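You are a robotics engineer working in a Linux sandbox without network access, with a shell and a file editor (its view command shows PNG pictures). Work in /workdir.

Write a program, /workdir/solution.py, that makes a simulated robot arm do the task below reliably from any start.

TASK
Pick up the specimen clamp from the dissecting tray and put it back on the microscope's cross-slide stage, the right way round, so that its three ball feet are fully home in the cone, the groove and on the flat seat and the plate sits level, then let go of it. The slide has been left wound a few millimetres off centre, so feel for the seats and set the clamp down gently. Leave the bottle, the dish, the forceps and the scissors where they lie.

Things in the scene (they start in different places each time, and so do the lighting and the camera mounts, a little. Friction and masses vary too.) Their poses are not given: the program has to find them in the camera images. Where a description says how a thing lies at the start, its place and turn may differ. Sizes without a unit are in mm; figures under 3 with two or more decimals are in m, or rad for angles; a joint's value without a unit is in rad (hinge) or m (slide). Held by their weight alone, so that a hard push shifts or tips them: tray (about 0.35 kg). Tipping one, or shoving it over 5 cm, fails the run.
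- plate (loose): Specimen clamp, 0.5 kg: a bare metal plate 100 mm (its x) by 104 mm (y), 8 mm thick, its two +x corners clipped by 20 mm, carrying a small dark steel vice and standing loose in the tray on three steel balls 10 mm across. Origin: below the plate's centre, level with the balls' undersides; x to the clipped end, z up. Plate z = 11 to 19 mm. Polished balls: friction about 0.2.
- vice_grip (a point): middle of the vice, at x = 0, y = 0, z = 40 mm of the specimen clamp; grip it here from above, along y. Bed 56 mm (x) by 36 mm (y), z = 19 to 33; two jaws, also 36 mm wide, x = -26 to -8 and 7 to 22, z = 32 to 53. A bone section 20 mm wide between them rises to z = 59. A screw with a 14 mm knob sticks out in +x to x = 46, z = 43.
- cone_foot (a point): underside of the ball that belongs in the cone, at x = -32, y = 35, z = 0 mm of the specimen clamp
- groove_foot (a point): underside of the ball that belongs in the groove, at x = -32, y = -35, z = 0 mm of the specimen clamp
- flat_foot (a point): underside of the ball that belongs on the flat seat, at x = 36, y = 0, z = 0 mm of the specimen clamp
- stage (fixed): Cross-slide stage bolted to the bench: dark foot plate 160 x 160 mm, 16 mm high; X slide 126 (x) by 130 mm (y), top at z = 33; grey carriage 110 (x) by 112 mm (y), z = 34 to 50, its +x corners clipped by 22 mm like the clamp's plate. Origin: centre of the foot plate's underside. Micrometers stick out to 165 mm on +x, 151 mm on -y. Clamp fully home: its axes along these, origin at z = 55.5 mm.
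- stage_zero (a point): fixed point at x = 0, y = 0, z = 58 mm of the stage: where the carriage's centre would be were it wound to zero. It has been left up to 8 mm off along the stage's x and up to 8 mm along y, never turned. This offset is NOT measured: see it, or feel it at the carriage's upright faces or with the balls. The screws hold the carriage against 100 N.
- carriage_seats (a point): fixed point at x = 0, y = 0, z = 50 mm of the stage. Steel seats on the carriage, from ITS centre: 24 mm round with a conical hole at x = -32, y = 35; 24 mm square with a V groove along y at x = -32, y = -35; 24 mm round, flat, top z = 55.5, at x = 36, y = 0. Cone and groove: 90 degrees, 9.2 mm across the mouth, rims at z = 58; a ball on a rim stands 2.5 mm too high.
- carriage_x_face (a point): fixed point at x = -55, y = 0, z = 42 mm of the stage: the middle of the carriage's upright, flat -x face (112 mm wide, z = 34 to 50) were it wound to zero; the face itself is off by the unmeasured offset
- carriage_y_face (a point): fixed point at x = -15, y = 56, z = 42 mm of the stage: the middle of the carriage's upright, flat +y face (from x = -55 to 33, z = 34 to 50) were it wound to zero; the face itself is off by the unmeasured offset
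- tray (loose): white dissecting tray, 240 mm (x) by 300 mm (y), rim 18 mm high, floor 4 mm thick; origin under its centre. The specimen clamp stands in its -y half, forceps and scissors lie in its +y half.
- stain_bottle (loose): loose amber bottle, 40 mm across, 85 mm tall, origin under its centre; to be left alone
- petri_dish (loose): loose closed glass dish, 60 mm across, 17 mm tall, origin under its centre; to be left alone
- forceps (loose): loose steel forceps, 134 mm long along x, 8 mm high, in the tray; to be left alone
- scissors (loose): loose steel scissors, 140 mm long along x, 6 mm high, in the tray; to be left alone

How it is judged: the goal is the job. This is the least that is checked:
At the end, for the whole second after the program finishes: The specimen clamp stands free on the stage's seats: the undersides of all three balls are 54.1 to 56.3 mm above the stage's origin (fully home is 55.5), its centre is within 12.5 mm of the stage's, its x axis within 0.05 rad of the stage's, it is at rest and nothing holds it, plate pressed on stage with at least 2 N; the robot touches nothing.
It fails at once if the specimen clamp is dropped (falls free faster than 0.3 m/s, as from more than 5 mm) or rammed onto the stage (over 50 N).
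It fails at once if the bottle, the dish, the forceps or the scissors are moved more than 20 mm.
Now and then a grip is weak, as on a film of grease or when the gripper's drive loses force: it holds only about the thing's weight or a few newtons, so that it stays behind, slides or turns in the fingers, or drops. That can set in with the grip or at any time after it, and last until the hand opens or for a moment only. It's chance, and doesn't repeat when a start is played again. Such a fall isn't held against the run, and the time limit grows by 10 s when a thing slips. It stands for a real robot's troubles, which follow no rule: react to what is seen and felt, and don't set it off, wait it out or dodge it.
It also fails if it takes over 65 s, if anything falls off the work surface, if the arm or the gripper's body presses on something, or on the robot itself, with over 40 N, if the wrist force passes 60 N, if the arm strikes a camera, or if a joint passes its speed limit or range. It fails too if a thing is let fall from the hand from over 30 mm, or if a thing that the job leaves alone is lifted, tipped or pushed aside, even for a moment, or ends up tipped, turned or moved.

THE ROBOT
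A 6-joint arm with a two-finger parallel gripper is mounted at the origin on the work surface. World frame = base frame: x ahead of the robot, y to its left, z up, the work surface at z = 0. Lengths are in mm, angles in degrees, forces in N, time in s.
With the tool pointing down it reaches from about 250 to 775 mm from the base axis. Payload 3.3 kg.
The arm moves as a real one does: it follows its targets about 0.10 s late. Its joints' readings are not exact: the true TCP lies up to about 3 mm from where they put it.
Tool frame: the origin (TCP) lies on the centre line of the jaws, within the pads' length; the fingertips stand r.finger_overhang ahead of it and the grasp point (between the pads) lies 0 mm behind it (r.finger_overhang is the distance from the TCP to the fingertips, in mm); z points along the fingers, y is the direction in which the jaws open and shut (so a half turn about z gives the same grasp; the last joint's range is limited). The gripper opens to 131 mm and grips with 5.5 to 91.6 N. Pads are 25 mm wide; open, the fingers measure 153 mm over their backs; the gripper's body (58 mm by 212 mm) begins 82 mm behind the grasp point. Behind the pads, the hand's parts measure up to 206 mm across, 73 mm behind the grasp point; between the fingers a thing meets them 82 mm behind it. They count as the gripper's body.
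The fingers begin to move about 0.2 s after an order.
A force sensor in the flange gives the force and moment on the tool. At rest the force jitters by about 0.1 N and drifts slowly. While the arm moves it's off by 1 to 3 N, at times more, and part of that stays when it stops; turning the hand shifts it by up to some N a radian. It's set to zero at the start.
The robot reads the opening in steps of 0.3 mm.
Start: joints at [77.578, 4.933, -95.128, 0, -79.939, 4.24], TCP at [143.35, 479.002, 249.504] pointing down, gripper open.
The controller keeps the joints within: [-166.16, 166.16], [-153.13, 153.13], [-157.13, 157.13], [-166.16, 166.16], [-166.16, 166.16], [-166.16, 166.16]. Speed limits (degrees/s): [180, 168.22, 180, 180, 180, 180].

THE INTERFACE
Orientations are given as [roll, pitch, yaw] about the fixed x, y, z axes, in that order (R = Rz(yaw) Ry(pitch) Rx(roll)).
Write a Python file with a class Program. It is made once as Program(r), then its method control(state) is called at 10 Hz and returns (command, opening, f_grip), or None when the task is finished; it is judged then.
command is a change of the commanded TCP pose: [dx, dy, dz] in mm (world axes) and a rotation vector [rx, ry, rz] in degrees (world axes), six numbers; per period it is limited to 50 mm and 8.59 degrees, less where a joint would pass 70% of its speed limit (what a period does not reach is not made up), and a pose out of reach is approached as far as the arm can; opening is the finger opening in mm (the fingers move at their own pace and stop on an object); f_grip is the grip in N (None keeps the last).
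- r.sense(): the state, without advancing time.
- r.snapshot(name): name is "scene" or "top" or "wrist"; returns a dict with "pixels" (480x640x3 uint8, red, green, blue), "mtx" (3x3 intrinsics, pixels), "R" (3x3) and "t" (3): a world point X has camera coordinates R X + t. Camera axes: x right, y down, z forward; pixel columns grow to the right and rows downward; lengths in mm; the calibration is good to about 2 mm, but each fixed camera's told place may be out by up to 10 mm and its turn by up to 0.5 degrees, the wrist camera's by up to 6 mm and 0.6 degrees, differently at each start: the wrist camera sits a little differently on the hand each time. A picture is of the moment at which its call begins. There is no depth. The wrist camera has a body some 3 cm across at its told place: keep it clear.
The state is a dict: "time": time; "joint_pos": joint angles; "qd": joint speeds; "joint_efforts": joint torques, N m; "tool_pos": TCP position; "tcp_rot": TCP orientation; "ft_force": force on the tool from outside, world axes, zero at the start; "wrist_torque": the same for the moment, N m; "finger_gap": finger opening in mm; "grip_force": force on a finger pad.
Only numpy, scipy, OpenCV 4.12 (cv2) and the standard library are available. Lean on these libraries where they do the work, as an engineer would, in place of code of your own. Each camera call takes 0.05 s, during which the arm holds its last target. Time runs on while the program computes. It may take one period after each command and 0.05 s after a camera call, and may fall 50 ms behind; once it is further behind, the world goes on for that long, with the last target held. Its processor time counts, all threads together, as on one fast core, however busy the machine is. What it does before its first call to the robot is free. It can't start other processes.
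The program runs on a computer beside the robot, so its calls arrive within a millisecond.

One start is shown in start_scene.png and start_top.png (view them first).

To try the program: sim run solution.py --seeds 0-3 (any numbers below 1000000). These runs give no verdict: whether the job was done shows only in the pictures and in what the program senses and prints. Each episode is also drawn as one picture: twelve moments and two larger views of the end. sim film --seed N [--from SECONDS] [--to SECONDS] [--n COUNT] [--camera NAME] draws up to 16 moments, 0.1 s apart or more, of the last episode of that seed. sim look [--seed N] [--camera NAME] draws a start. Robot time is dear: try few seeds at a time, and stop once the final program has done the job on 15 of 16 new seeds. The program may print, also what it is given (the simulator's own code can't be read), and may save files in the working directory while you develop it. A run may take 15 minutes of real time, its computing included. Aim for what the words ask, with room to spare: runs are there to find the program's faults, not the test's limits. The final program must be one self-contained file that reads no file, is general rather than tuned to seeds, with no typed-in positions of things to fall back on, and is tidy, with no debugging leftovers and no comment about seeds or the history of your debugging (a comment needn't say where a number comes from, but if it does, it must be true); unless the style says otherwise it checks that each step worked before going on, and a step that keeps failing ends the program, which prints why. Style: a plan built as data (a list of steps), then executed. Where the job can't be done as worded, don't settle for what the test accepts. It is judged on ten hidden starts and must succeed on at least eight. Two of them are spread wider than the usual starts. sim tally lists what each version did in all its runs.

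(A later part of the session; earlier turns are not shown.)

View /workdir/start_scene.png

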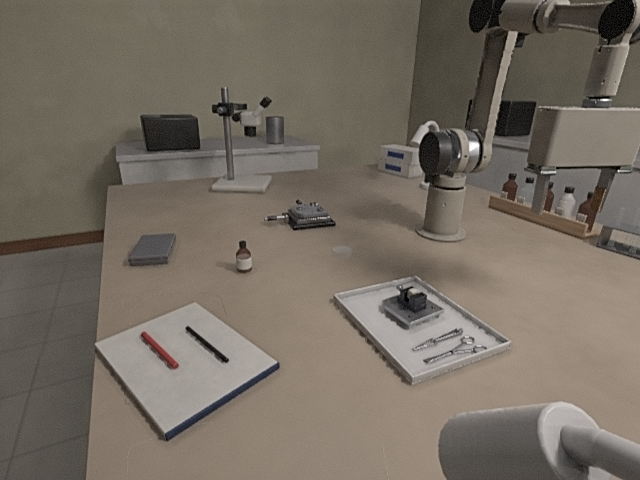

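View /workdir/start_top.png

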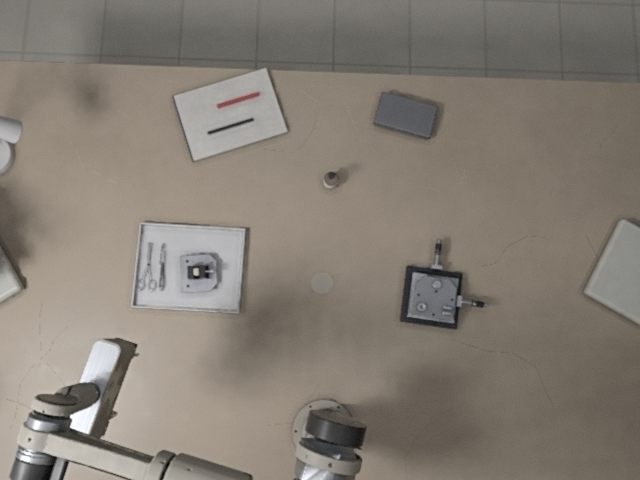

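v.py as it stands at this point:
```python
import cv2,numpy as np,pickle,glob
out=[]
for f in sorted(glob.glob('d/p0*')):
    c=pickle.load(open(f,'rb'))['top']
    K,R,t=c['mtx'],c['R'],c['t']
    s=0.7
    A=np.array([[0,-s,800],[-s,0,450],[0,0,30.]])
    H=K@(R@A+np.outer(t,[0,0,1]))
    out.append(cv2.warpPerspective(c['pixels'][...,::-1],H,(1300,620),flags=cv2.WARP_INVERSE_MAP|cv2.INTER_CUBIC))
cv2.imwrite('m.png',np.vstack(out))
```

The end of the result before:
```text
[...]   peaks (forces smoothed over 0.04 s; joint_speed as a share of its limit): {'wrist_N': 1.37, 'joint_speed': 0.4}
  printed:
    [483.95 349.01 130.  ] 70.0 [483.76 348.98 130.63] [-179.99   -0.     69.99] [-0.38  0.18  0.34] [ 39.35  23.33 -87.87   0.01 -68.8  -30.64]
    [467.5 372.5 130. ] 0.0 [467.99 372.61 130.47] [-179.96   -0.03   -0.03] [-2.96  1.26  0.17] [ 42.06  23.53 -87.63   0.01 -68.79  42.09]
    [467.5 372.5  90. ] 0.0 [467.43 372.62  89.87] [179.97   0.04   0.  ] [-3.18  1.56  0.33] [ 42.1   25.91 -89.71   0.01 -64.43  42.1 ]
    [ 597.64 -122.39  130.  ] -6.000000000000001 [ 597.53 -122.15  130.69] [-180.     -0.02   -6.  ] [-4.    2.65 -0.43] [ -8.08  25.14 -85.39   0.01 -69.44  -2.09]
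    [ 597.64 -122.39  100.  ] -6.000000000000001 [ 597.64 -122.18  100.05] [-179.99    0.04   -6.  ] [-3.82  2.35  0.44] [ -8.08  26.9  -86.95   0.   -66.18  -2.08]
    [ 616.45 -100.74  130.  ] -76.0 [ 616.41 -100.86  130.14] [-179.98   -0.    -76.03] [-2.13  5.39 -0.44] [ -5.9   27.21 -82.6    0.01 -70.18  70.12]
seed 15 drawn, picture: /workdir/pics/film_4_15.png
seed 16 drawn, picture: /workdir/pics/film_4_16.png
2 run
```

```bash
cd /workdir; cat > v.py <<'E'
import cv2,numpy as np,pickle,glob
rows=[]
for f in sorted(glob.glob('d/p1*')):
    d=pickle.load(open(f,'rb'))
    I=[cv2.resize(s[2]['pixels'][60:360,170:470,::-1],None,fx=2,fy=2,interpolation=cv2.INTER_CUBIC) for s in d['sh']]
    rows+=[np.hstack(I[:3]),np.hstack(I[3:])]
cv2.imwrite('m.png',np.vstack(rows[:2]));cv2.imwrite('m2.png',np.vstack(rows[2:]))
np.set_printoptions(precision=2,suppress=True,linewidth=200)
for p,y,st in d['log'][:75]: print(round(st['time'],2),p,round(y,1),st['tool_pos']-p,st['ft_force'],st['wrist_torque'])
E
python3 v.py
```

View /workdir/m.png

View /workdir/m2.png

```text
0.0 [143.27 478.81 249.07] 73.3 [0. 0. 0.] [0. 0. 0.] [-0. -0. -0.]
0.28 [147.1  477.35 247.73] 73.3 [-3.6   1.38  1.34] [-0.22  0.33  0.2 ] [0.01 0.04 0.01]
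0.38 [157.91 473.23 243.95] 73.2 [-10.02   4.2    4.52] [-1.84  0.57  0.39] [ 0.02  0.12 -0.01]
0.47 [174.71 466.83 238.08] 73.0 [-15.02   6.58   6.43] [-2.05  1.37  0.07] [ 0.02  0.1  -0.02]
0.57 [196.5  458.53 230.47] 72.8 [-19.13   7.8    8.56] [ 0.16  1.24 -0.31] [ 0.03  0.1  -0.01]
0.68 [222.29 448.7  221.45] 72.6 [-22.5    9.28  11.34] [-2.26  0.61 -0.02] [ 0.    0.08 -0.02]
0.78 [251.06 437.74 211.4 ] 72.3 [-25.1   10.44  12.7 ] [-0.72 -1.15  0.33] [-0.01  0.05 -0.01]
0.88 [281.84 426.01 200.64] 72.0 [-26.87  11.08  13.32] [-0.71 -0.27 -0.63] [ 0.    0.07 -0.03]
0.97 [313.61 413.91 189.54] 71.7 [-28.26  10.53  12.62] [ 0.06  0.15 -0.48] [ 0.01  0.02 -0.01]
1.07 [345.38 401.8  178.43] 71.4 [-29.48   8.81  10.72] [-0.26 -0.22 -0.83] [-0.02  0.05 -0.02]
1.18 [376.16 390.08 167.67] 71.1 [-28.74   8.46  10.38] [-0.47 -0.76 -1.13] [-0.02  0.01 -0.02]
1.27 [404.93 379.11 157.62] 70.8 [-27.04   7.97   9.91] [-1.79 -0.82  1.14] [-0.01  0.01 -0.03]
1.38 [430.72 369.29 148.6 ] 70.5 [-24.49   6.95   8.94] [-0.18 -0.14 -0.4 ] [-0.    0.   -0.03]
1.48 [452.51 360.99 140.99] 70.3 [-21.04   5.56   7.55] [0.38 0.61 0.12] [-0.01 -0.02 -0.01]
1.57 [469.31 354.59 135.12] 70.1 [-16.7    3.83   5.87] [-0.64  0.75  0.24] [-0.02 -0.   -0.03]
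1.68 [480.12 350.47 131.34] 70.0 [-11.21   2.06   3.9 ] [ 0.33 -0.92  0.15] [-0.06 -0.04 -0.03]
1.77 [483.95 349.01 130.  ] 70.0 [-4.53  0.45  1.63] [-0.45  0.3   0.09] [-0.04 -0.07 -0.02]
1.88 [483.95 349.01 130.  ] 70.0 [-0.74 -0.37  0.33] [-0.09  0.17  0.28] [-0.02 -0.01 -0.02]
1.98 [483.95 349.01 130.  ] 70.0 [-0.49 -0.25  0.37] [-0.57  0.13  0.4 ] [ 0.01  0.03 -0.02]
2.08 [483.95 349.01 130.  ] 70.0 [-0.46 -0.22  0.36] [-0.42  0.32  0.24] [ 0.    0.03 -0.01]
2.17 [483.95 349.01 130.  ] 70.0 [-0.19 -0.03  0.63] [-0.38  0.18  0.34] [-0.    0.01 -0.01]
2.33 [483.74 349.31 130.  ] 69.1 [ 0.26 -0.11  0.88] [-0.36  0.35  0.22] [ 0.01  0.02 -0.01]
2.42 [483.15 350.15 130.  ] 66.6 [ 0.93 -0.97  0.9 ] [-1.39  0.22 -0.23] [-0.01  0.04 -0.02]
2.52 [482.24 351.45 130.  ] 62.7 [ 1.84 -2.19  0.94] [-0.58 -0.26  0.09] [-0.03  0.03 -0.03]
2.62 [481.06 353.13 130.  ] 57.7 [ 2.49 -3.08  0.99] [-0.98 -0.46  0.21] [-0.03  0.03 -0.02]
2.73 [479.68 355.1  130.  ] 51.9 [ 2.79 -3.39  1.09] [-1.15 -0.63 -0.96] [-0.02  0.03 -0.02]
2.83 [478.16 357.28 130.  ] 45.4 [ 2.97 -3.6   1.13] [-1.6   0.38 -1.02] [-0.03  0.06 -0.05]
2.92 [476.55 359.58 130.  ] 38.5 [ 3.08 -3.66  1.13] [-0.44  0.9   0.57] [-0.02  0.06 -0.04]
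3.02 [474.9  361.93 130.  ] 31.5 [ 3.11 -3.69  0.99] [-1.77 -0.21 -0.06] [ 0.01  0.06 -0.04]
3.12 [473.29 364.23 130.  ] 24.6 [ 3.11 -3.66  0.95] [-2.38  0.56  0.23] [ 0.    0.08 -0.05]
3.23 [471.76 366.41 130.  ] 18.1 [ 3.07 -3.52  0.95] [-4.24  0.33  0.45] [ 0.03  0.1  -0.07]
3.33 [470.39 368.38 130.  ] 12.3 [ 2.95 -3.29  0.95] [-3.52  0.85  0.1 ] [ 0.05  0.11 -0.09]
3.42 [469.21 370.06 130.  ] 7.3 [ 2.81 -2.99  0.98] [-3.07  0.45  0.66] [ 0.05  0.12 -0.1 ]
3.52 [468.3  371.36 130.  ] 3.4 [ 2.6  -2.66  0.95] [-2.87  1.   -0.3 ] [ 0.07  0.12 -0.09]
3.62 [467.71 372.2  130.  ] 0.9 [ 2.33 -2.22  0.94] [-3.24  1.11  0.25] [ 0.07  0.13 -0.1 ]
3.73 [467.5 372.5 130. ] 0.0 [ 2.03 -1.7   0.96] [-3.06  1.39  0.07] [ 0.05  0.14 -0.09]
3.83 [467.5 372.5 130. ] 0.0 [ 1.59 -1.15  0.89] [-2.93  1.1   0.54] [ 0.04  0.13 -0.09]
3.92 [467.5 372.5 130. ] 0.0 [ 1.14 -0.59  0.72] [-2.99  1.01  0.58] [ 0.05  0.14 -0.09]
4.03 [467.5 372.5 130. ] 0.0 [ 0.75 -0.19  0.56] [-3.07  1.38  0.35] [ 0.06  0.14 -0.09]
4.12 [467.5 372.5 130. ] 0.0 [0.49 0.11 0.47] [-2.96  1.26  0.17] [ 0.07  0.13 -0.09]
4.28 [467.5  372.5  127.04] 0.0 [0.29 0.29 3.17] [-3.15  1.51  0.62] [ 0.06  0.14 -0.09]
4.38 [467.5  372.5  119.63] 0.0 [1.46 1.47 8.72] [-3.73  1.39  1.17] [ 0.06  0.14 -0.1 ]
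4.47 [467.5 372.5 110. ] 0.0 [ 2.22  2.2  11.38] [-3.44  1.3   1.13] [ 0.08  0.15 -0.1 ]
4.58 [467.5  372.5  100.37] 0.0 [1.01 1.1  9.78] [-3.15  1.7  -0.19] [ 0.07  0.17 -0.12]
4.67 [467.5  372.5   92.96] 0.0 [0.08 0.25 6.62] [-4.    1.37 -0.49] [ 0.03  0.16 -0.09]
4.78 [467.5 372.5  90. ] 0.0 [-0.28 -0.08  2.4 ] [-3.69  2.03  0.04] [ 0.06  0.17 -0.11]
4.88 [467.5 372.5  90. ] 0.0 [-0.27 -0.04 -0.17] [-3.21  1.69 -0.6 ] [ 0.08  0.13 -0.1 ]
4.97 [467.5 372.5  90. ] 0.0 [-0.1   0.1  -0.16] [-3.36  1.51  0.02] [ 0.07  0.15 -0.1 ]
5.08 [467.5 372.5  90. ] 0.0 [-0.07  0.11 -0.17] [-3.4   1.51  0.34] [ 0.07  0.15 -0.1 ]
5.17 [467.5 372.5  90. ] 0.0 [-0.07  0.12 -0.13] [-3.18  1.56  0.33] [ 0.07  0.15 -0.1 ]
5.33 [467.5  372.5   92.96] 0.0 [-0.05  0.13 -3.08] [-3.53  1.7   0.11] [ 0.07  0.15 -0.1 ]
5.42 [467.5  372.5  100.37] 0.0 [-0.51 -0.27 -9.54] [-3.12  2.04 -1.26] [ 0.1   0.12 -0.1 ]
5.53 [467.5 372.5 110. ] 0.0 [ -1.85  -1.49 -12.25] [-4.06  1.76 -1.61] [ 0.08  0.16 -0.11]
5.62 [467.5  372.5  119.63] 0.0 [-0.68 -0.43 -9.92] [-3.94  1.41  0.24] [ 0.1   0.15 -0.12]
5.72 [467.5  372.5  127.04] 0.0 [ 0.27  0.44 -6.05] [-2.84  2.48  0.07] [ 0.1   0.13 -0.11]
5.83 [467.5 372.5 130. ] 0.0 [ 0.53  0.66 -1.63] [-3.37  1.25  0.08] [ 0.09  0.13 -0.1 ]
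5.92 [467.5 372.5 130. ] 0.0 [0.43 0.57 0.89] [-3.01  2.51 -0.11] [ 0.13  0.11 -0.11]
6.03 [467.5 372.5 130. ] 0.0 [0.22 0.4  0.89] [-2.9   2.4  -0.61] [ 0.12  0.12 -0.11]
6.12 [467.5 372.5 130. ] 0.0 [0.19 0.33 0.87] [-3.24  2.23 -0.75] [ 0.11  0.12 -0.11]
6.22 [467.5 372.5 130. ] 0.0 [0.17 0.35 0.91] [-3.1   2.32 -0.85] [ 0.12  0.12 -0.11]
6.33 [468.36 369.24 130.  ] -0.0 [-0.72  3.57  0.89] [-3.26  2.3  -0.66] [ 0.12  0.12 -0.11]
6.42 [470.82 359.89 130.  ] -0.2 [-2.37 11.    1.34] [-3.26  3.28 -0.27] [ 0.24  0.16 -0.11]
6.53 [474.71 345.09 130.  ] -0.3 [-4.59 14.89  1.08] [-3.76  2.34 -0.37] [ 0.15  0.2  -0.12]
6.62 [479.87 325.47 130.  ] -0.6 [-5.5  17.82  0.64] [-4.2   2.47 -0.78] [ 0.16  0.16 -0.12]
6.72 [486.12 301.7  130.  ] -0.9 [-6.02 20.61  0.69] [-4.75  3.76  0.03] [ 0.15  0.17 -0.12]
6.83 [493.3  274.39 130.  ] -1.2 [-6.63 23.5   0.9 ] [-3.07  1.98  0.12] [ 0.14  0.17 -0.12]
6.92 [501.24 244.2  130.  ] -1.6 [-7.3  26.05  1.02] [-2.98  1.59  0.19] [ 0.15  0.16 -0.12]
7.03 [509.77 211.76 130.  ] -1.9 [-7.85 28.05  1.09] [-3.37  3.93 -0.5 ] [ 0.14  0.15 -0.11]
7.12 [518.72 177.72 130.  ] -2.4 [-8.26 29.51  1.2 ] [-3.9   3.89 -0.04] [ 0.13  0.15 -0.11]
7.22 [527.92 142.72 130.  ] -2.8 [-8.54 30.44  1.25] [-3.59  1.88 -1.11] [ 0.13  0.14 -0.12]
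7.33 [537.21 107.4  130.  ] -3.2 [-8.64 30.81  1.34] [-3.61  1.63  0.75] [ 0.1   0.16 -0.12]
7.42 [546.42  72.39 130.  ] -3.6 [-9.78 30.27  1.33] [-2.59  1.76  0.27] [ 0.1   0.15 -0.11]
7.53 [555.37  38.35 130.  ] -4.1 [-9.95 29.49  1.91] [-5.41  0.22  0.65] [ 0.09  0.18 -0.12]
7.62 [563.9    5.92 130.  ] -4.4 [-8.24 28.39  2.39] [-3.48  2.7   0.44] [ 0.11  0.12 -0.12]
7.72 [571.84 -24.28 130.  ] -4.8 [-7.63 26.45  2.4 ] [-2.03  1.17 -0.04] [ 0.08  0.16 -0.12]
```

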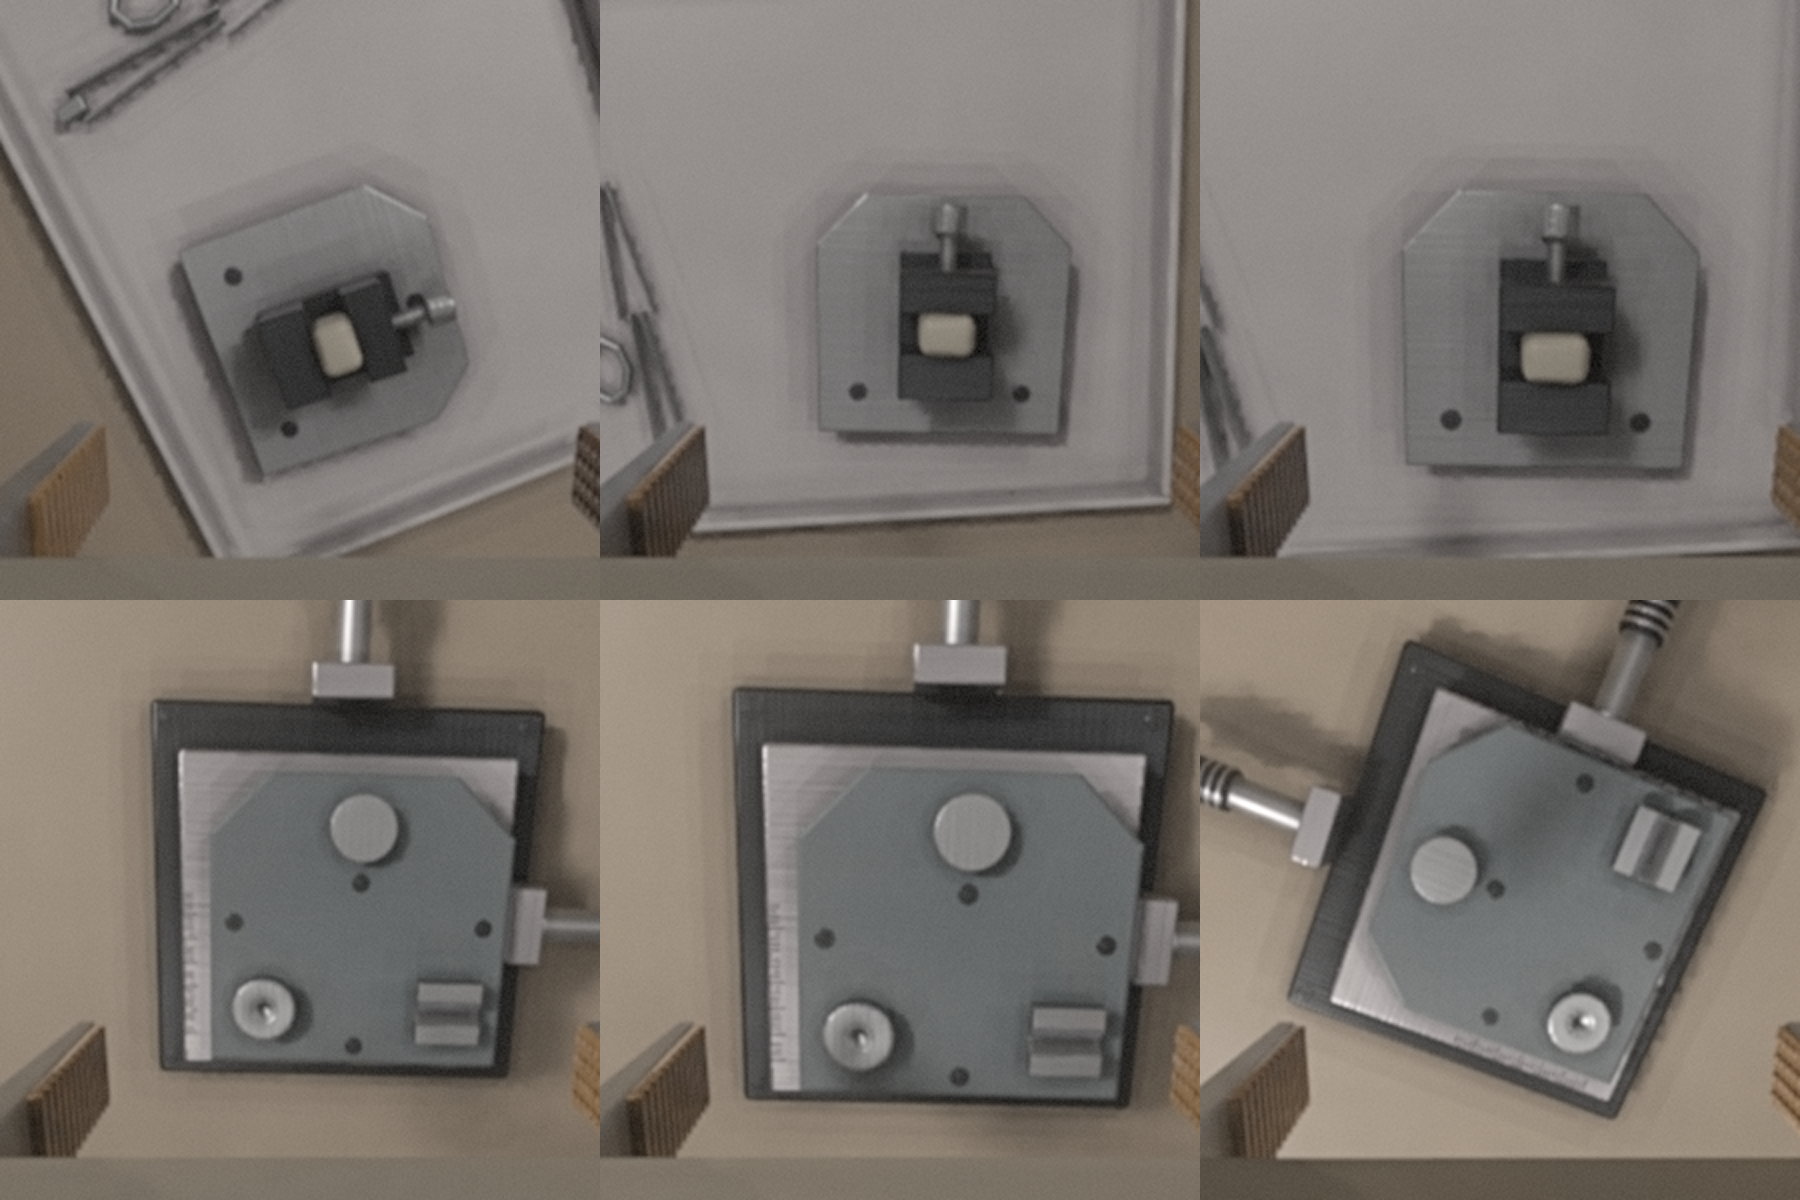

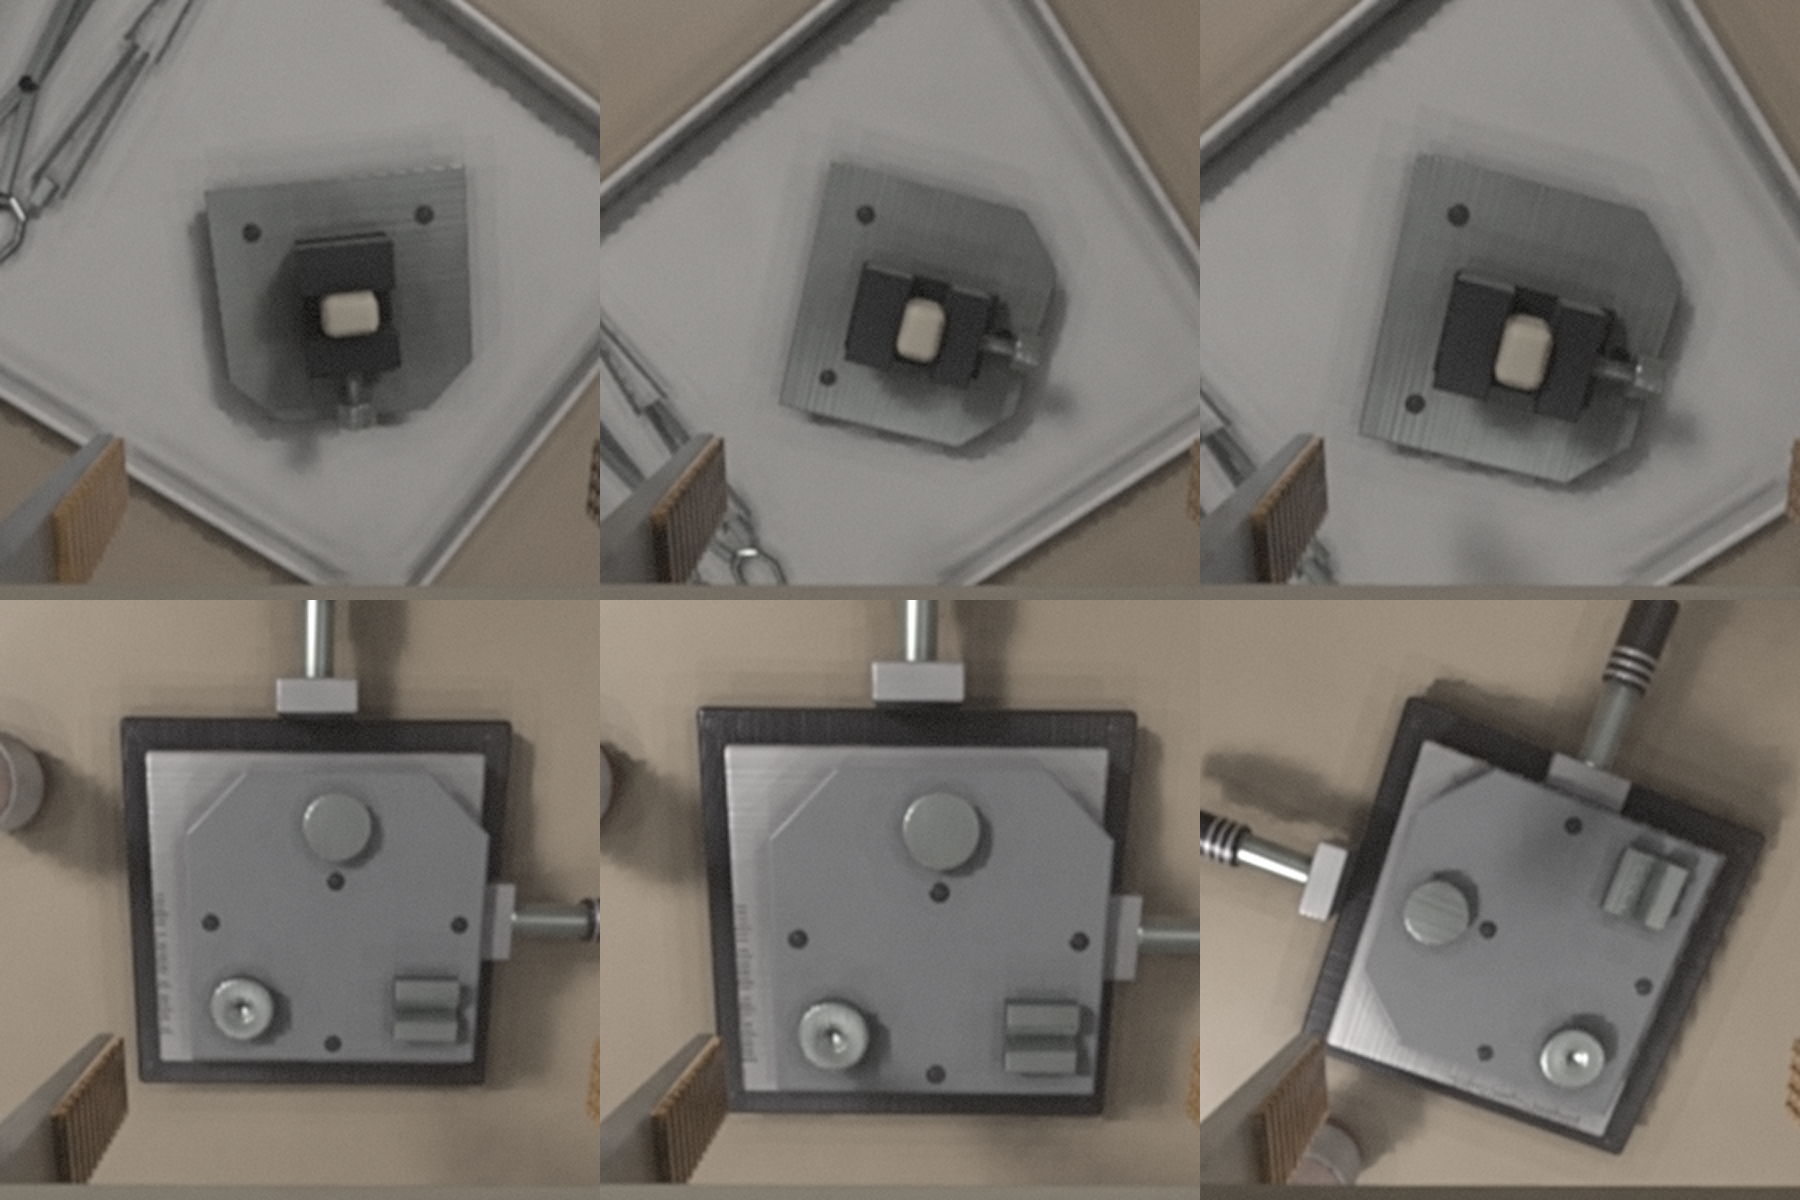

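```bash
cd /workdir; cat > vis.py <<'E'
import cv2
import numpy as np
from scipy.ndimage import map_coordinates
from scipy.optimize import least_squares
from scipy.spatial.transform import Rotation


# ---------------------------------------------------------------- geometry

def pose(xyz=(0, 0, 0), rotvec=(0, 0, 0)):
    """4x4 transform from a position and a rotation vector."""
    T = np.eye(4)
    T[:3, :3] = cv2.Rodrigues(np.radians(np.array(rotvec, float)))[0]
    T[:3, 3] = xyz
    return T


def level_pose(xy, z, yaw):
    return pose((xy[0], xy[1], z), (0, 0, yaw))


def apply(T, points):
    return points @ T[:3, :3].T + T[:3, 3]


def rotvec_of(T):
    return Rotation.from_matrix(T[:3, :3]).as_rotvec(degrees=True)


def yaw_of(T):
    return np.degrees(np.arctan2(T[1, 0], T[0, 0]))


def tilt_of(T):
    return np.degrees(np.arccos(np.clip(T[2, 2], -1, 1)))


def wrap(angle):
    return (angle + 180) % 360 - 180


def box(x0, x1, y0, y1):
    return np.array([[x0, y0], [x1, y0], [x1, y1], [x0, y1]], float)


def disc(x, y, radius, corners=12):
    a = np.arange(corners) * 2 * np.pi / corners
    return np.c_[np.cos(a), np.sin(a)] * radius / np.cos(np.pi / corners) + (x, y)


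def clipped(hx, hy, clip):
    """Rectangle of the given half sizes with its two +x corners clipped."""
    return np.array([[-hx, -hy], [hx - clip, -hy], [hx, clip - hy],
                     [hx, hy - clip], [hx - clip, hy], [-hx, hy]], float)


# ---------------------------------------------------------------- edge models for the wrist camera

DARK, EITHER, BRIGHT = 1, 0, -1     # shade inside an outline, against that outside it


def outline(polygon, z, shade, spacing=5.0, sides=None):
    """Rows (point, outward normal, shade) along the sides of an anticlockwise polygon."""
    rows = []
    for i in sides or range(len(polygon)):
        start, side = polygon[i], polygon[(i + 1) % len(polygon)] - polygon[i]
        length = np.linalg.norm(side)
        count = max(1, int(length / spacing))
        rows += [[*(start + side * (k + 0.5) / count), z, side[1] / length, -side[0] / length, 0, shade]
                 for k in range(count)]
    return np.array(rows)


CLAMP_PARTS = [
    outline(clipped(50, 52, 20), 19, EITHER),
    outline(disc(-32, 35, 3.8), 19.5, DARK),
    outline(disc(-32, -35, 3.8), 19.5, DARK),
    outline(box(-26, -8, -18, 18), 53, DARK, sides=(0, 2, 3)),
    outline(box(7, 22, -18, 18), 53, DARK, sides=(0, 2)),
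    outline(box(-8, 7, -10, 10), 57, BRIGHT),
]
CARRIAGE_PARTS = [
    outline(clipped(55, 56, 22), 50, EITHER, spacing=8),
    outline(disc(-32, 35, 12, 16), 58, EITHER),
    outline(disc(36, 0, 12, 16), 55.5, EITHER),
    outline(box(-44, -20, -47, -23), 58, EITHER),
    *(outline(disc(x, y, 3.2), 50.3, DARK) for x, y in ((15, 0), (0, 46), (0, -46), (-46, 0))),
]
CLAMP_EDGES=np.vstack(CLAMP_PARTS);CARRIAGE_EDGES=np.vstack(CARRIAGE_PARTS)


class WristView:
    """One wrist picture, to which edge models are fitted."""

    def __init__(self, shot, tool, gap, mount):
        self.intrinsics, self.tool, self.gap, self.mount = shot["mtx"], tool, gap, mount
        self.told = np.eye(4)
        self.told[:3, :3], self.told[:3, 3] = shot["R"], shot["t"]
        grey = np.log(shot["pixels"].astype(np.float32).mean(axis=2) + 20)
        self.fine = self._gradient(grey, 0.8)
        coarse = self._gradient(grey, 1.8)
        self.coarse = coarse / (np.hypot(*coarse) + 0.015)

    @staticmethod
    def _gradient(grey, blur):
        smooth = cv2.GaussianBlur(grey, (0, 0), blur)
        return np.array([cv2.Sobel(smooth, -1, 1, 0), cv2.Sobel(smooth, -1, 0, 1)]) / 8

    def project(self, T, points):
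        p = apply(self.mount @ self.told @ T, points) @ self.intrinsics.T
        return p[:, :2] / p[:, 2:]

    def _visible(self, T, edges):
        """The edges that the hand does not hide, their pixels and their normals in the picture."""
        to_tool = np.linalg.inv(self.tool)
        points = apply(to_tool @ T, edges[:, :3])
        eye = (to_tool @ np.linalg.inv(self.mount @ self.told))[:3, 3]
        x, y, z = (points + np.linspace(0, 0.8, 40)[:, None, None] * (eye - points)).T
        body = (abs(x) < 34) & (z < -73)
        finger = (abs(x) < 16) & (z < 13) & (abs(abs(y) - self.gap / 2 - 7) < 10)
        pixels = self.project(T, edges[:, :3])
        along = self.project(T, edges[:, :3] + np.cross((0, 0, 1), edges[:, 3:6])) - pixels
        normals = along[:, ::-1] * (-1, 1) / np.linalg.norm(along, axis=1, keepdims=True)
        keep = ~(body | finger).any(axis=1)
        return edges[keep], pixels[keep], normals[keep]

    def search(self, edges, guesses, reach, count):
        """Slide each guess over the picture by up to `reach` pixels; the `count` best poses."""
        height, width = self.coarse.shape[1:]
        shifts = np.mgrid[-reach:reach + 1:2, -reach:reach + 1:2].reshape(2, -1).T
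        camera = self.mount @ self.told
        found = []
        for T in guesses:
            seen, pixels, normals = self._visible(T, edges)
            index = (np.rint(pixels).astype(int) @ (1, width))[:, None] + shifts @ (1, width)
            slope = sum(g.take(index, mode="clip") * n[:, None]
                        for g, n in zip(self.coarse, normals.T.astype(np.float32)))
            score = seen[:, 6] @ slope + (seen[:, 6] == EITHER) @ abs(slope)
            shift = shifts[score.argmax()] * (camera @ T)[2, 3] / self.intrinsics[0, 0]
            found.append((score.max(), pose(shift @ camera[:2, :3]) @ T))
        return [T for _, T in sorted(found, key=lambda f: -f[0])[:count]]

    def match(self, T, edges, reach):
        """Look along each normal for its edge: (model points, pixels, normals), and how many were sought."""
        seen, pixels, normals = self._visible(T, edges)
        steps = np.arange(-reach, reach + 0.01, 0.5)
        probes = pixels[:, None] + steps[:, None] * normals[:, None]
        slope = sum(map_coordinates(g, (probes[..., 1], probes[..., 0]), order=3, prefilter=False) * n[:, None]
                    for g, n in zip(self.fine, normals.T))
        slope = np.where(seen[:, 6:] == EITHER, abs(slope), seen[:, 6:] * slope)
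        left, middle, right = slope[:, :-2], slope[:, 1:-1], slope[:, 2:]
        merit = ((middle > left) & (middle >= right) & (middle > 0.012)) * middle / (1 + (2 * steps[1:-1] / reach) ** 2)
        rows = np.flatnonzero(merit.any(axis=1))
        at = rows, merit[rows].argmax(axis=1)
        offset = steps[1:-1][at[1]] + 0.25 * (left[at] - right[at]) / (left[at] - 2 * middle[at] + right[at])
        return (seen[rows, :3], pixels[rows] + offset[:, None] * normals[rows], normals[rows]), len(seen)

    def misfit(self, T, matches):
        """Pixel distances between the model's edges and their matches."""
        points, pixels, normals = matches
        return ((self.project(T, points) - pixels) * normals).sum(axis=1)

    def refine(self, T, edges, spread):
        """Fit the pose near T; `spread` is its uncertainty along and about its axes. Gives (pose, share of edges met)."""
        x = np.zeros(6)
        for reach in (5, 3, 2):
            matches, sought = self.match(T @ pose(x[:3], x[3:]), edges, reach)
            x = least_squares(
                lambda x: np.r_[soften(self.misfit(T @ pose(x[:3], x[3:]), matches), reach / 5), x / spread],
                x, method="lm", xtol=1e-3, ftol=1e-3).x
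        T = T @ pose(x[:3], x[3:])
        return T, np.sum(abs(self.misfit(T, matches)) < 1) / max(sought, 40)

    def locate(self, edges, guesses, reach, spread, count=3):
        fits = [self.refine(T, edges, spread) for T in self.search(edges, guesses, reach, count)]
        return max(fits, key=lambda fit: fit[1])


def soften(errors, scale):
    """Residuals whose squares are the Cauchy loss, so that priors can stay quadratic beside them."""
    return np.sign(errors) * scale * np.sqrt(np.log1p((errors / scale) ** 2))
E
cat > t1.py <<'E'
from vis import *
import pickle,glob,time
np.set_printoptions(precision=2,suppress=True,linewidth=200)
def tool(st):
    T=np.eye(4);T[:3,:3]=Rotation.from_euler('xyz',st['tcp_rot'],degrees=True).as_matrix();T[:3,3]=st['tool_pos'];return T
ims=[]
for f in sorted(glob.glob('d/p1*')):
    d=pickle.load(open(f,'rb'));V=[]
    for n,st,sh in d['sh']:
        t=time.time()
        v=WristView(sh,tool(st),st['finger_gap'],np.eye(4))
        if n=='c': E=CLAMP_EDGES;G=[level_pose(d['cp'],4,y) for y in range(0,360,4)]
        else: E=CARRIAGE_EDGES;G=[level_pose(d['sp'],0,d['sy']+y) for y in range(-9,10,3)]
        T,q=v.locate(E,G,40,np.array([10,10,5,2,2,5]))
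        print(n,T[:3,3],rotvec_of(T),round(q,2),time.time()-t)
        V.append((n,v,T,v.match(T,E,2)[0]))
        im=cv2.resize(sh['pixels'][60:360,170:470,::-1],None,fx=2,fy=2,interpolation=cv2.INTER_CUBIC)
        for p in v._visible(T,E)[1]: cv2.circle(im,tuple(np.rint((p-(170,60))*2+.5).astype(int)),1,(0,0,255),-1)
        ims.append(im)
    T0={n:T for n,v,T,m in V};K=V[0][1].intrinsics.copy()
    for free in (0,1):
        def res(x,raw=False):
            o=[]
            for n,v,T,m in V:
                v.mount=pose(x[:3],x[3:6]); k=6 if n=='c' else 12
                v.intrinsics=K.copy(); v.intrinsics[[0,1],[0,1]]*=1+x[18]/100
                o.append(v.misfit(T0[n]@pose(x[k:k+3],x[k+3:k+6]),m))
            if raw: return o
            return np.r_[soften(np.concatenate(o),.4),x[:3]/4,x[3:6]/.4,x[18]/(5 if free else .01)]
        s=least_squares(res,np.zeros(19),method='lm');x=s.x
        print(s.cost,x[:6],x[18],[np.median(abs(o)).round(2) for o in res(x,1)])
        for n,k in(('c',6),('s',12)):
            T=T0[n]@pose(x[k:k+3],x[k+3:k+6]);print(T[:3,3],T[:3,2]*57.3,yaw_of(T))
    # per-part offsets
    for n,v,T,m in V:
        v.mount=np.eye(4);v.intrinsics=K;o=[]
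        for P in (CLAMP_PARTS if n=='c' else CARRIAGE_PARTS):
            m=v.match(T,P,3)[0]
            o.append(least_squares(lambda x:np.r_[v.misfit(T@pose((x[0],x[1],0)),m)+x[2],x*.01],np.zeros(3),loss='soft_l1',f_scale=.3).x)
        print(n,*o)
cv2.imwrite('m.png',np.vstack([np.hstack(ims[i:i+3]) for i in (0,6,9)]))
E
python3 t1.py
```

View /workdir/m.png

```text
c [445.91 333.28   6.27] [-0.43  0.19 -0.92] 0.78 0.1094660758972168
c [450.57 337.71   7.41] [ 1.01  0.47 -0.88] 0.85 0.09697914123535156
c [450.59 337.43   7.2 ] [ 0.91  1.07 -0.93] 0.84 0.09312272071838379
s [ 412.46 -260.27    3.44] [ -0.08   1.07 -13.64] 0.74 0.03649449348449707
s [ 413.71 -260.62    3.23] [ -0.18  -0.06 -13.56] 0.78 0.03278207778930664
s [ 419.07 -264.38    3.25] [  0.4   -2.05 -13.82] 0.7 0.03522658348083496
56.652173472854805 [-3.83 -1.49 -0.37 -0.33 -0.22 -0.02] 7.455968087029483e-06 [np.float64(0.54), np.float64(0.39), np.float64(0.3), np.float64(0.4), np.float64(0.35), np.float64(0.41)]
[450.69 332.62   6.96] [ 0.1  -0.69 57.3 ] -0.8952019882271307
[ 412.72 -265.27    3.27] [-0.33  0.28 57.3 ] -13.540603269007821
56.64513465053969 [-3.8  -1.41 -0.35 -0.33 -0.22 -0.02] 0.18878366847113232 [np.float64(0.53), np.float64(0.39), np.float64(0.3), np.float64(0.41), np.float64(0.36), np.float64(0.41)]
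[450.7  332.62   6.49] [ 0.08 -0.7  57.3 ] -0.896028963268161
[ 412.73 -265.28    2.83] [-0.35  0.3  57.3 ] -13.540928423816176
c [ 0.13 -0.39  0.05] [-0.33  0.07 -0.45] [-0.46  0.06 -0.48] [-1.13  0.17 -0.27] [-0.    0.28 -0.52] [ 0.39  0.35 -0.47]
c [0.01 0.07 0.03] [-0.23 -0.48 -0.45] [-0.57 -0.29 -0.53] [-0.38 -0.19  0.19] [-0.01 -0.03 -0.25] [ 0.49  0.55 -0.18]
c [0.04 0.05 0.03] [ 0.04 -0.49 -0.26] [-0.41 -0.26 -0.4 ] [-0.46 -0.02 -0.07] [-0.   -0.03 -0.23] [ 0.36  0.64 -0.2 ]
s [-0.21 -0.03 -0.06] [ 0.28 -0.19 -0.61] [-0.14  0.03 -0.18] [ 0.24  0.25 -0.32] [ 0.77 -0.19 -0.17] [-0.25  0.75 -0.24] [-0.07 -1.08 -0.32] [-2.01 -0.19 -0.25]
s [ 0.3   0.15 -0.33] [ 0.3  -0.17 -0.7 ] [-0.17  0.01 -0.22] [ 0.1   0.28 -0.29] [ 0.68 -0.15 -0.09] [-0.39  0.83 -0.21] [-0.27 -1.08 -0.26] [0. 0. 0.]
s [ 0.35  0.25 -0.01] [-0.04 -0.01 -0.29] [-0.25  0.04 -0.23] [-0.16 -0.17  0.01] [ 0.58 -0.1  -0.11] [-0.6   0.77 -0.32] [-0.28 -1.08 -0.31] [-2.95 -0.29 -0.79]
c [496.62 378.3    5.63] [   1.25   -0.17 -104.39] 0.83 0.09685873985290527
c [493.98 380.98   6.39] [  -0.07   -0.55 -104.36] 0.89 0.09346318244934082
c [494.   381.1    6.24] [  -0.07   -0.31 -104.33] 0.87 0.09479928016662598
s [ 624.33 -121.63    2.85] [-0.16  1.23 -6.59] 0.73 0.031252384185791016
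s [ 625.22 -121.79    2.66] [-0.42  0.25 -6.58] 0.7 0.031847238540649414
s [ 627.43 -118.47    4.92] [ 0.55  0.22 -6.71] 0.69 0.03711414337158203
51.23154383897426 [-0.41  2.23  0.59 -0.18  0.14  0.05] 1.1690064786731608e-05 [np.float64(0.31), np.float64(0.3), np.float64(0.29), np.float64(0.47), np.float64(0.58), np.float64(0.55)]
[497.23 381.36   6.15] [-0.54  0.11 57.3 ] -104.37452963738723
[ 627.81 -121.57    3.02] [ 0.81 -0.11 57.29] -6.564797713362488
51.21136140262649 [-0.42  2.37  0.62 -0.19  0.15  0.05] 0.3459871808909844 [np.float64(0.31), np.float64(0.3), np.float64(0.29), np.float64(0.48), np.float64(0.58), np.float64(0.55)]
[497.23 381.35   5.26] [-0.54  0.1  57.3 ] -104.37142969037664
[ 627.86 -121.58    2.2 ] [ 0.77 -0.1  57.29] -6.567790370902159
c [0.09 0.03 0.06] [-0.19 -0.27 -0.22] [ 0.2  -0.27 -0.37] [ 0.29 -0.29  0.24] [ 0.    0.12 -0.21] [-1.36  0.31  0.15]
c [0.03 0.06 0.1 ] [ 0.35 -0.4  -0.29] [ 0.55 -0.43 -0.5 ] [-0.81  0.02 -0.47] [ 0.   -0.06 -0.32] [ 0.06  0.71 -0.1 ]
c [-0.01  0.04  0.08] [ 0.43 -0.36 -0.27] [ 0.52 -0.34 -0.37] [-0.67  0.05 -0.47] [ 0.   -0.12 -0.39] [-0.04  0.66 -0.23]
s [-0.12 -0.04 -0.09] [ 0.35 -0.26 -0.55] [-0.12  0.01 -0.24] [ 0.36  0.17 -0.52] [ 0.85 -0.15 -0.21] [-0.1   0.76 -0.24] [-0.03 -1.15 -0.42] [-1.72 -0.24 -0.28]
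s [-0.19  0.07 -0.14] [ 0.41 -0.27 -0.73] [-0.06 -0.05 -0.26] [-0.51  0.75  0.63] [ 0.85 -0.19 -0.18] [-0.17  0.83 -0.22] [-0.06 -1.2  -0.38] [0. 0. 0.]
s [-0.    0.46  0.53] [ 0.21 -0.4  -0.04] [-0.54  0.05 -0.52] [ 0.21  0.08 -0.44] [ 0.69 -0.07 -0.18] [-0.23 -0.08 -0.56] [-0.03 -0.71 -0.35] [-1.74 -0.3  -0.25]
```

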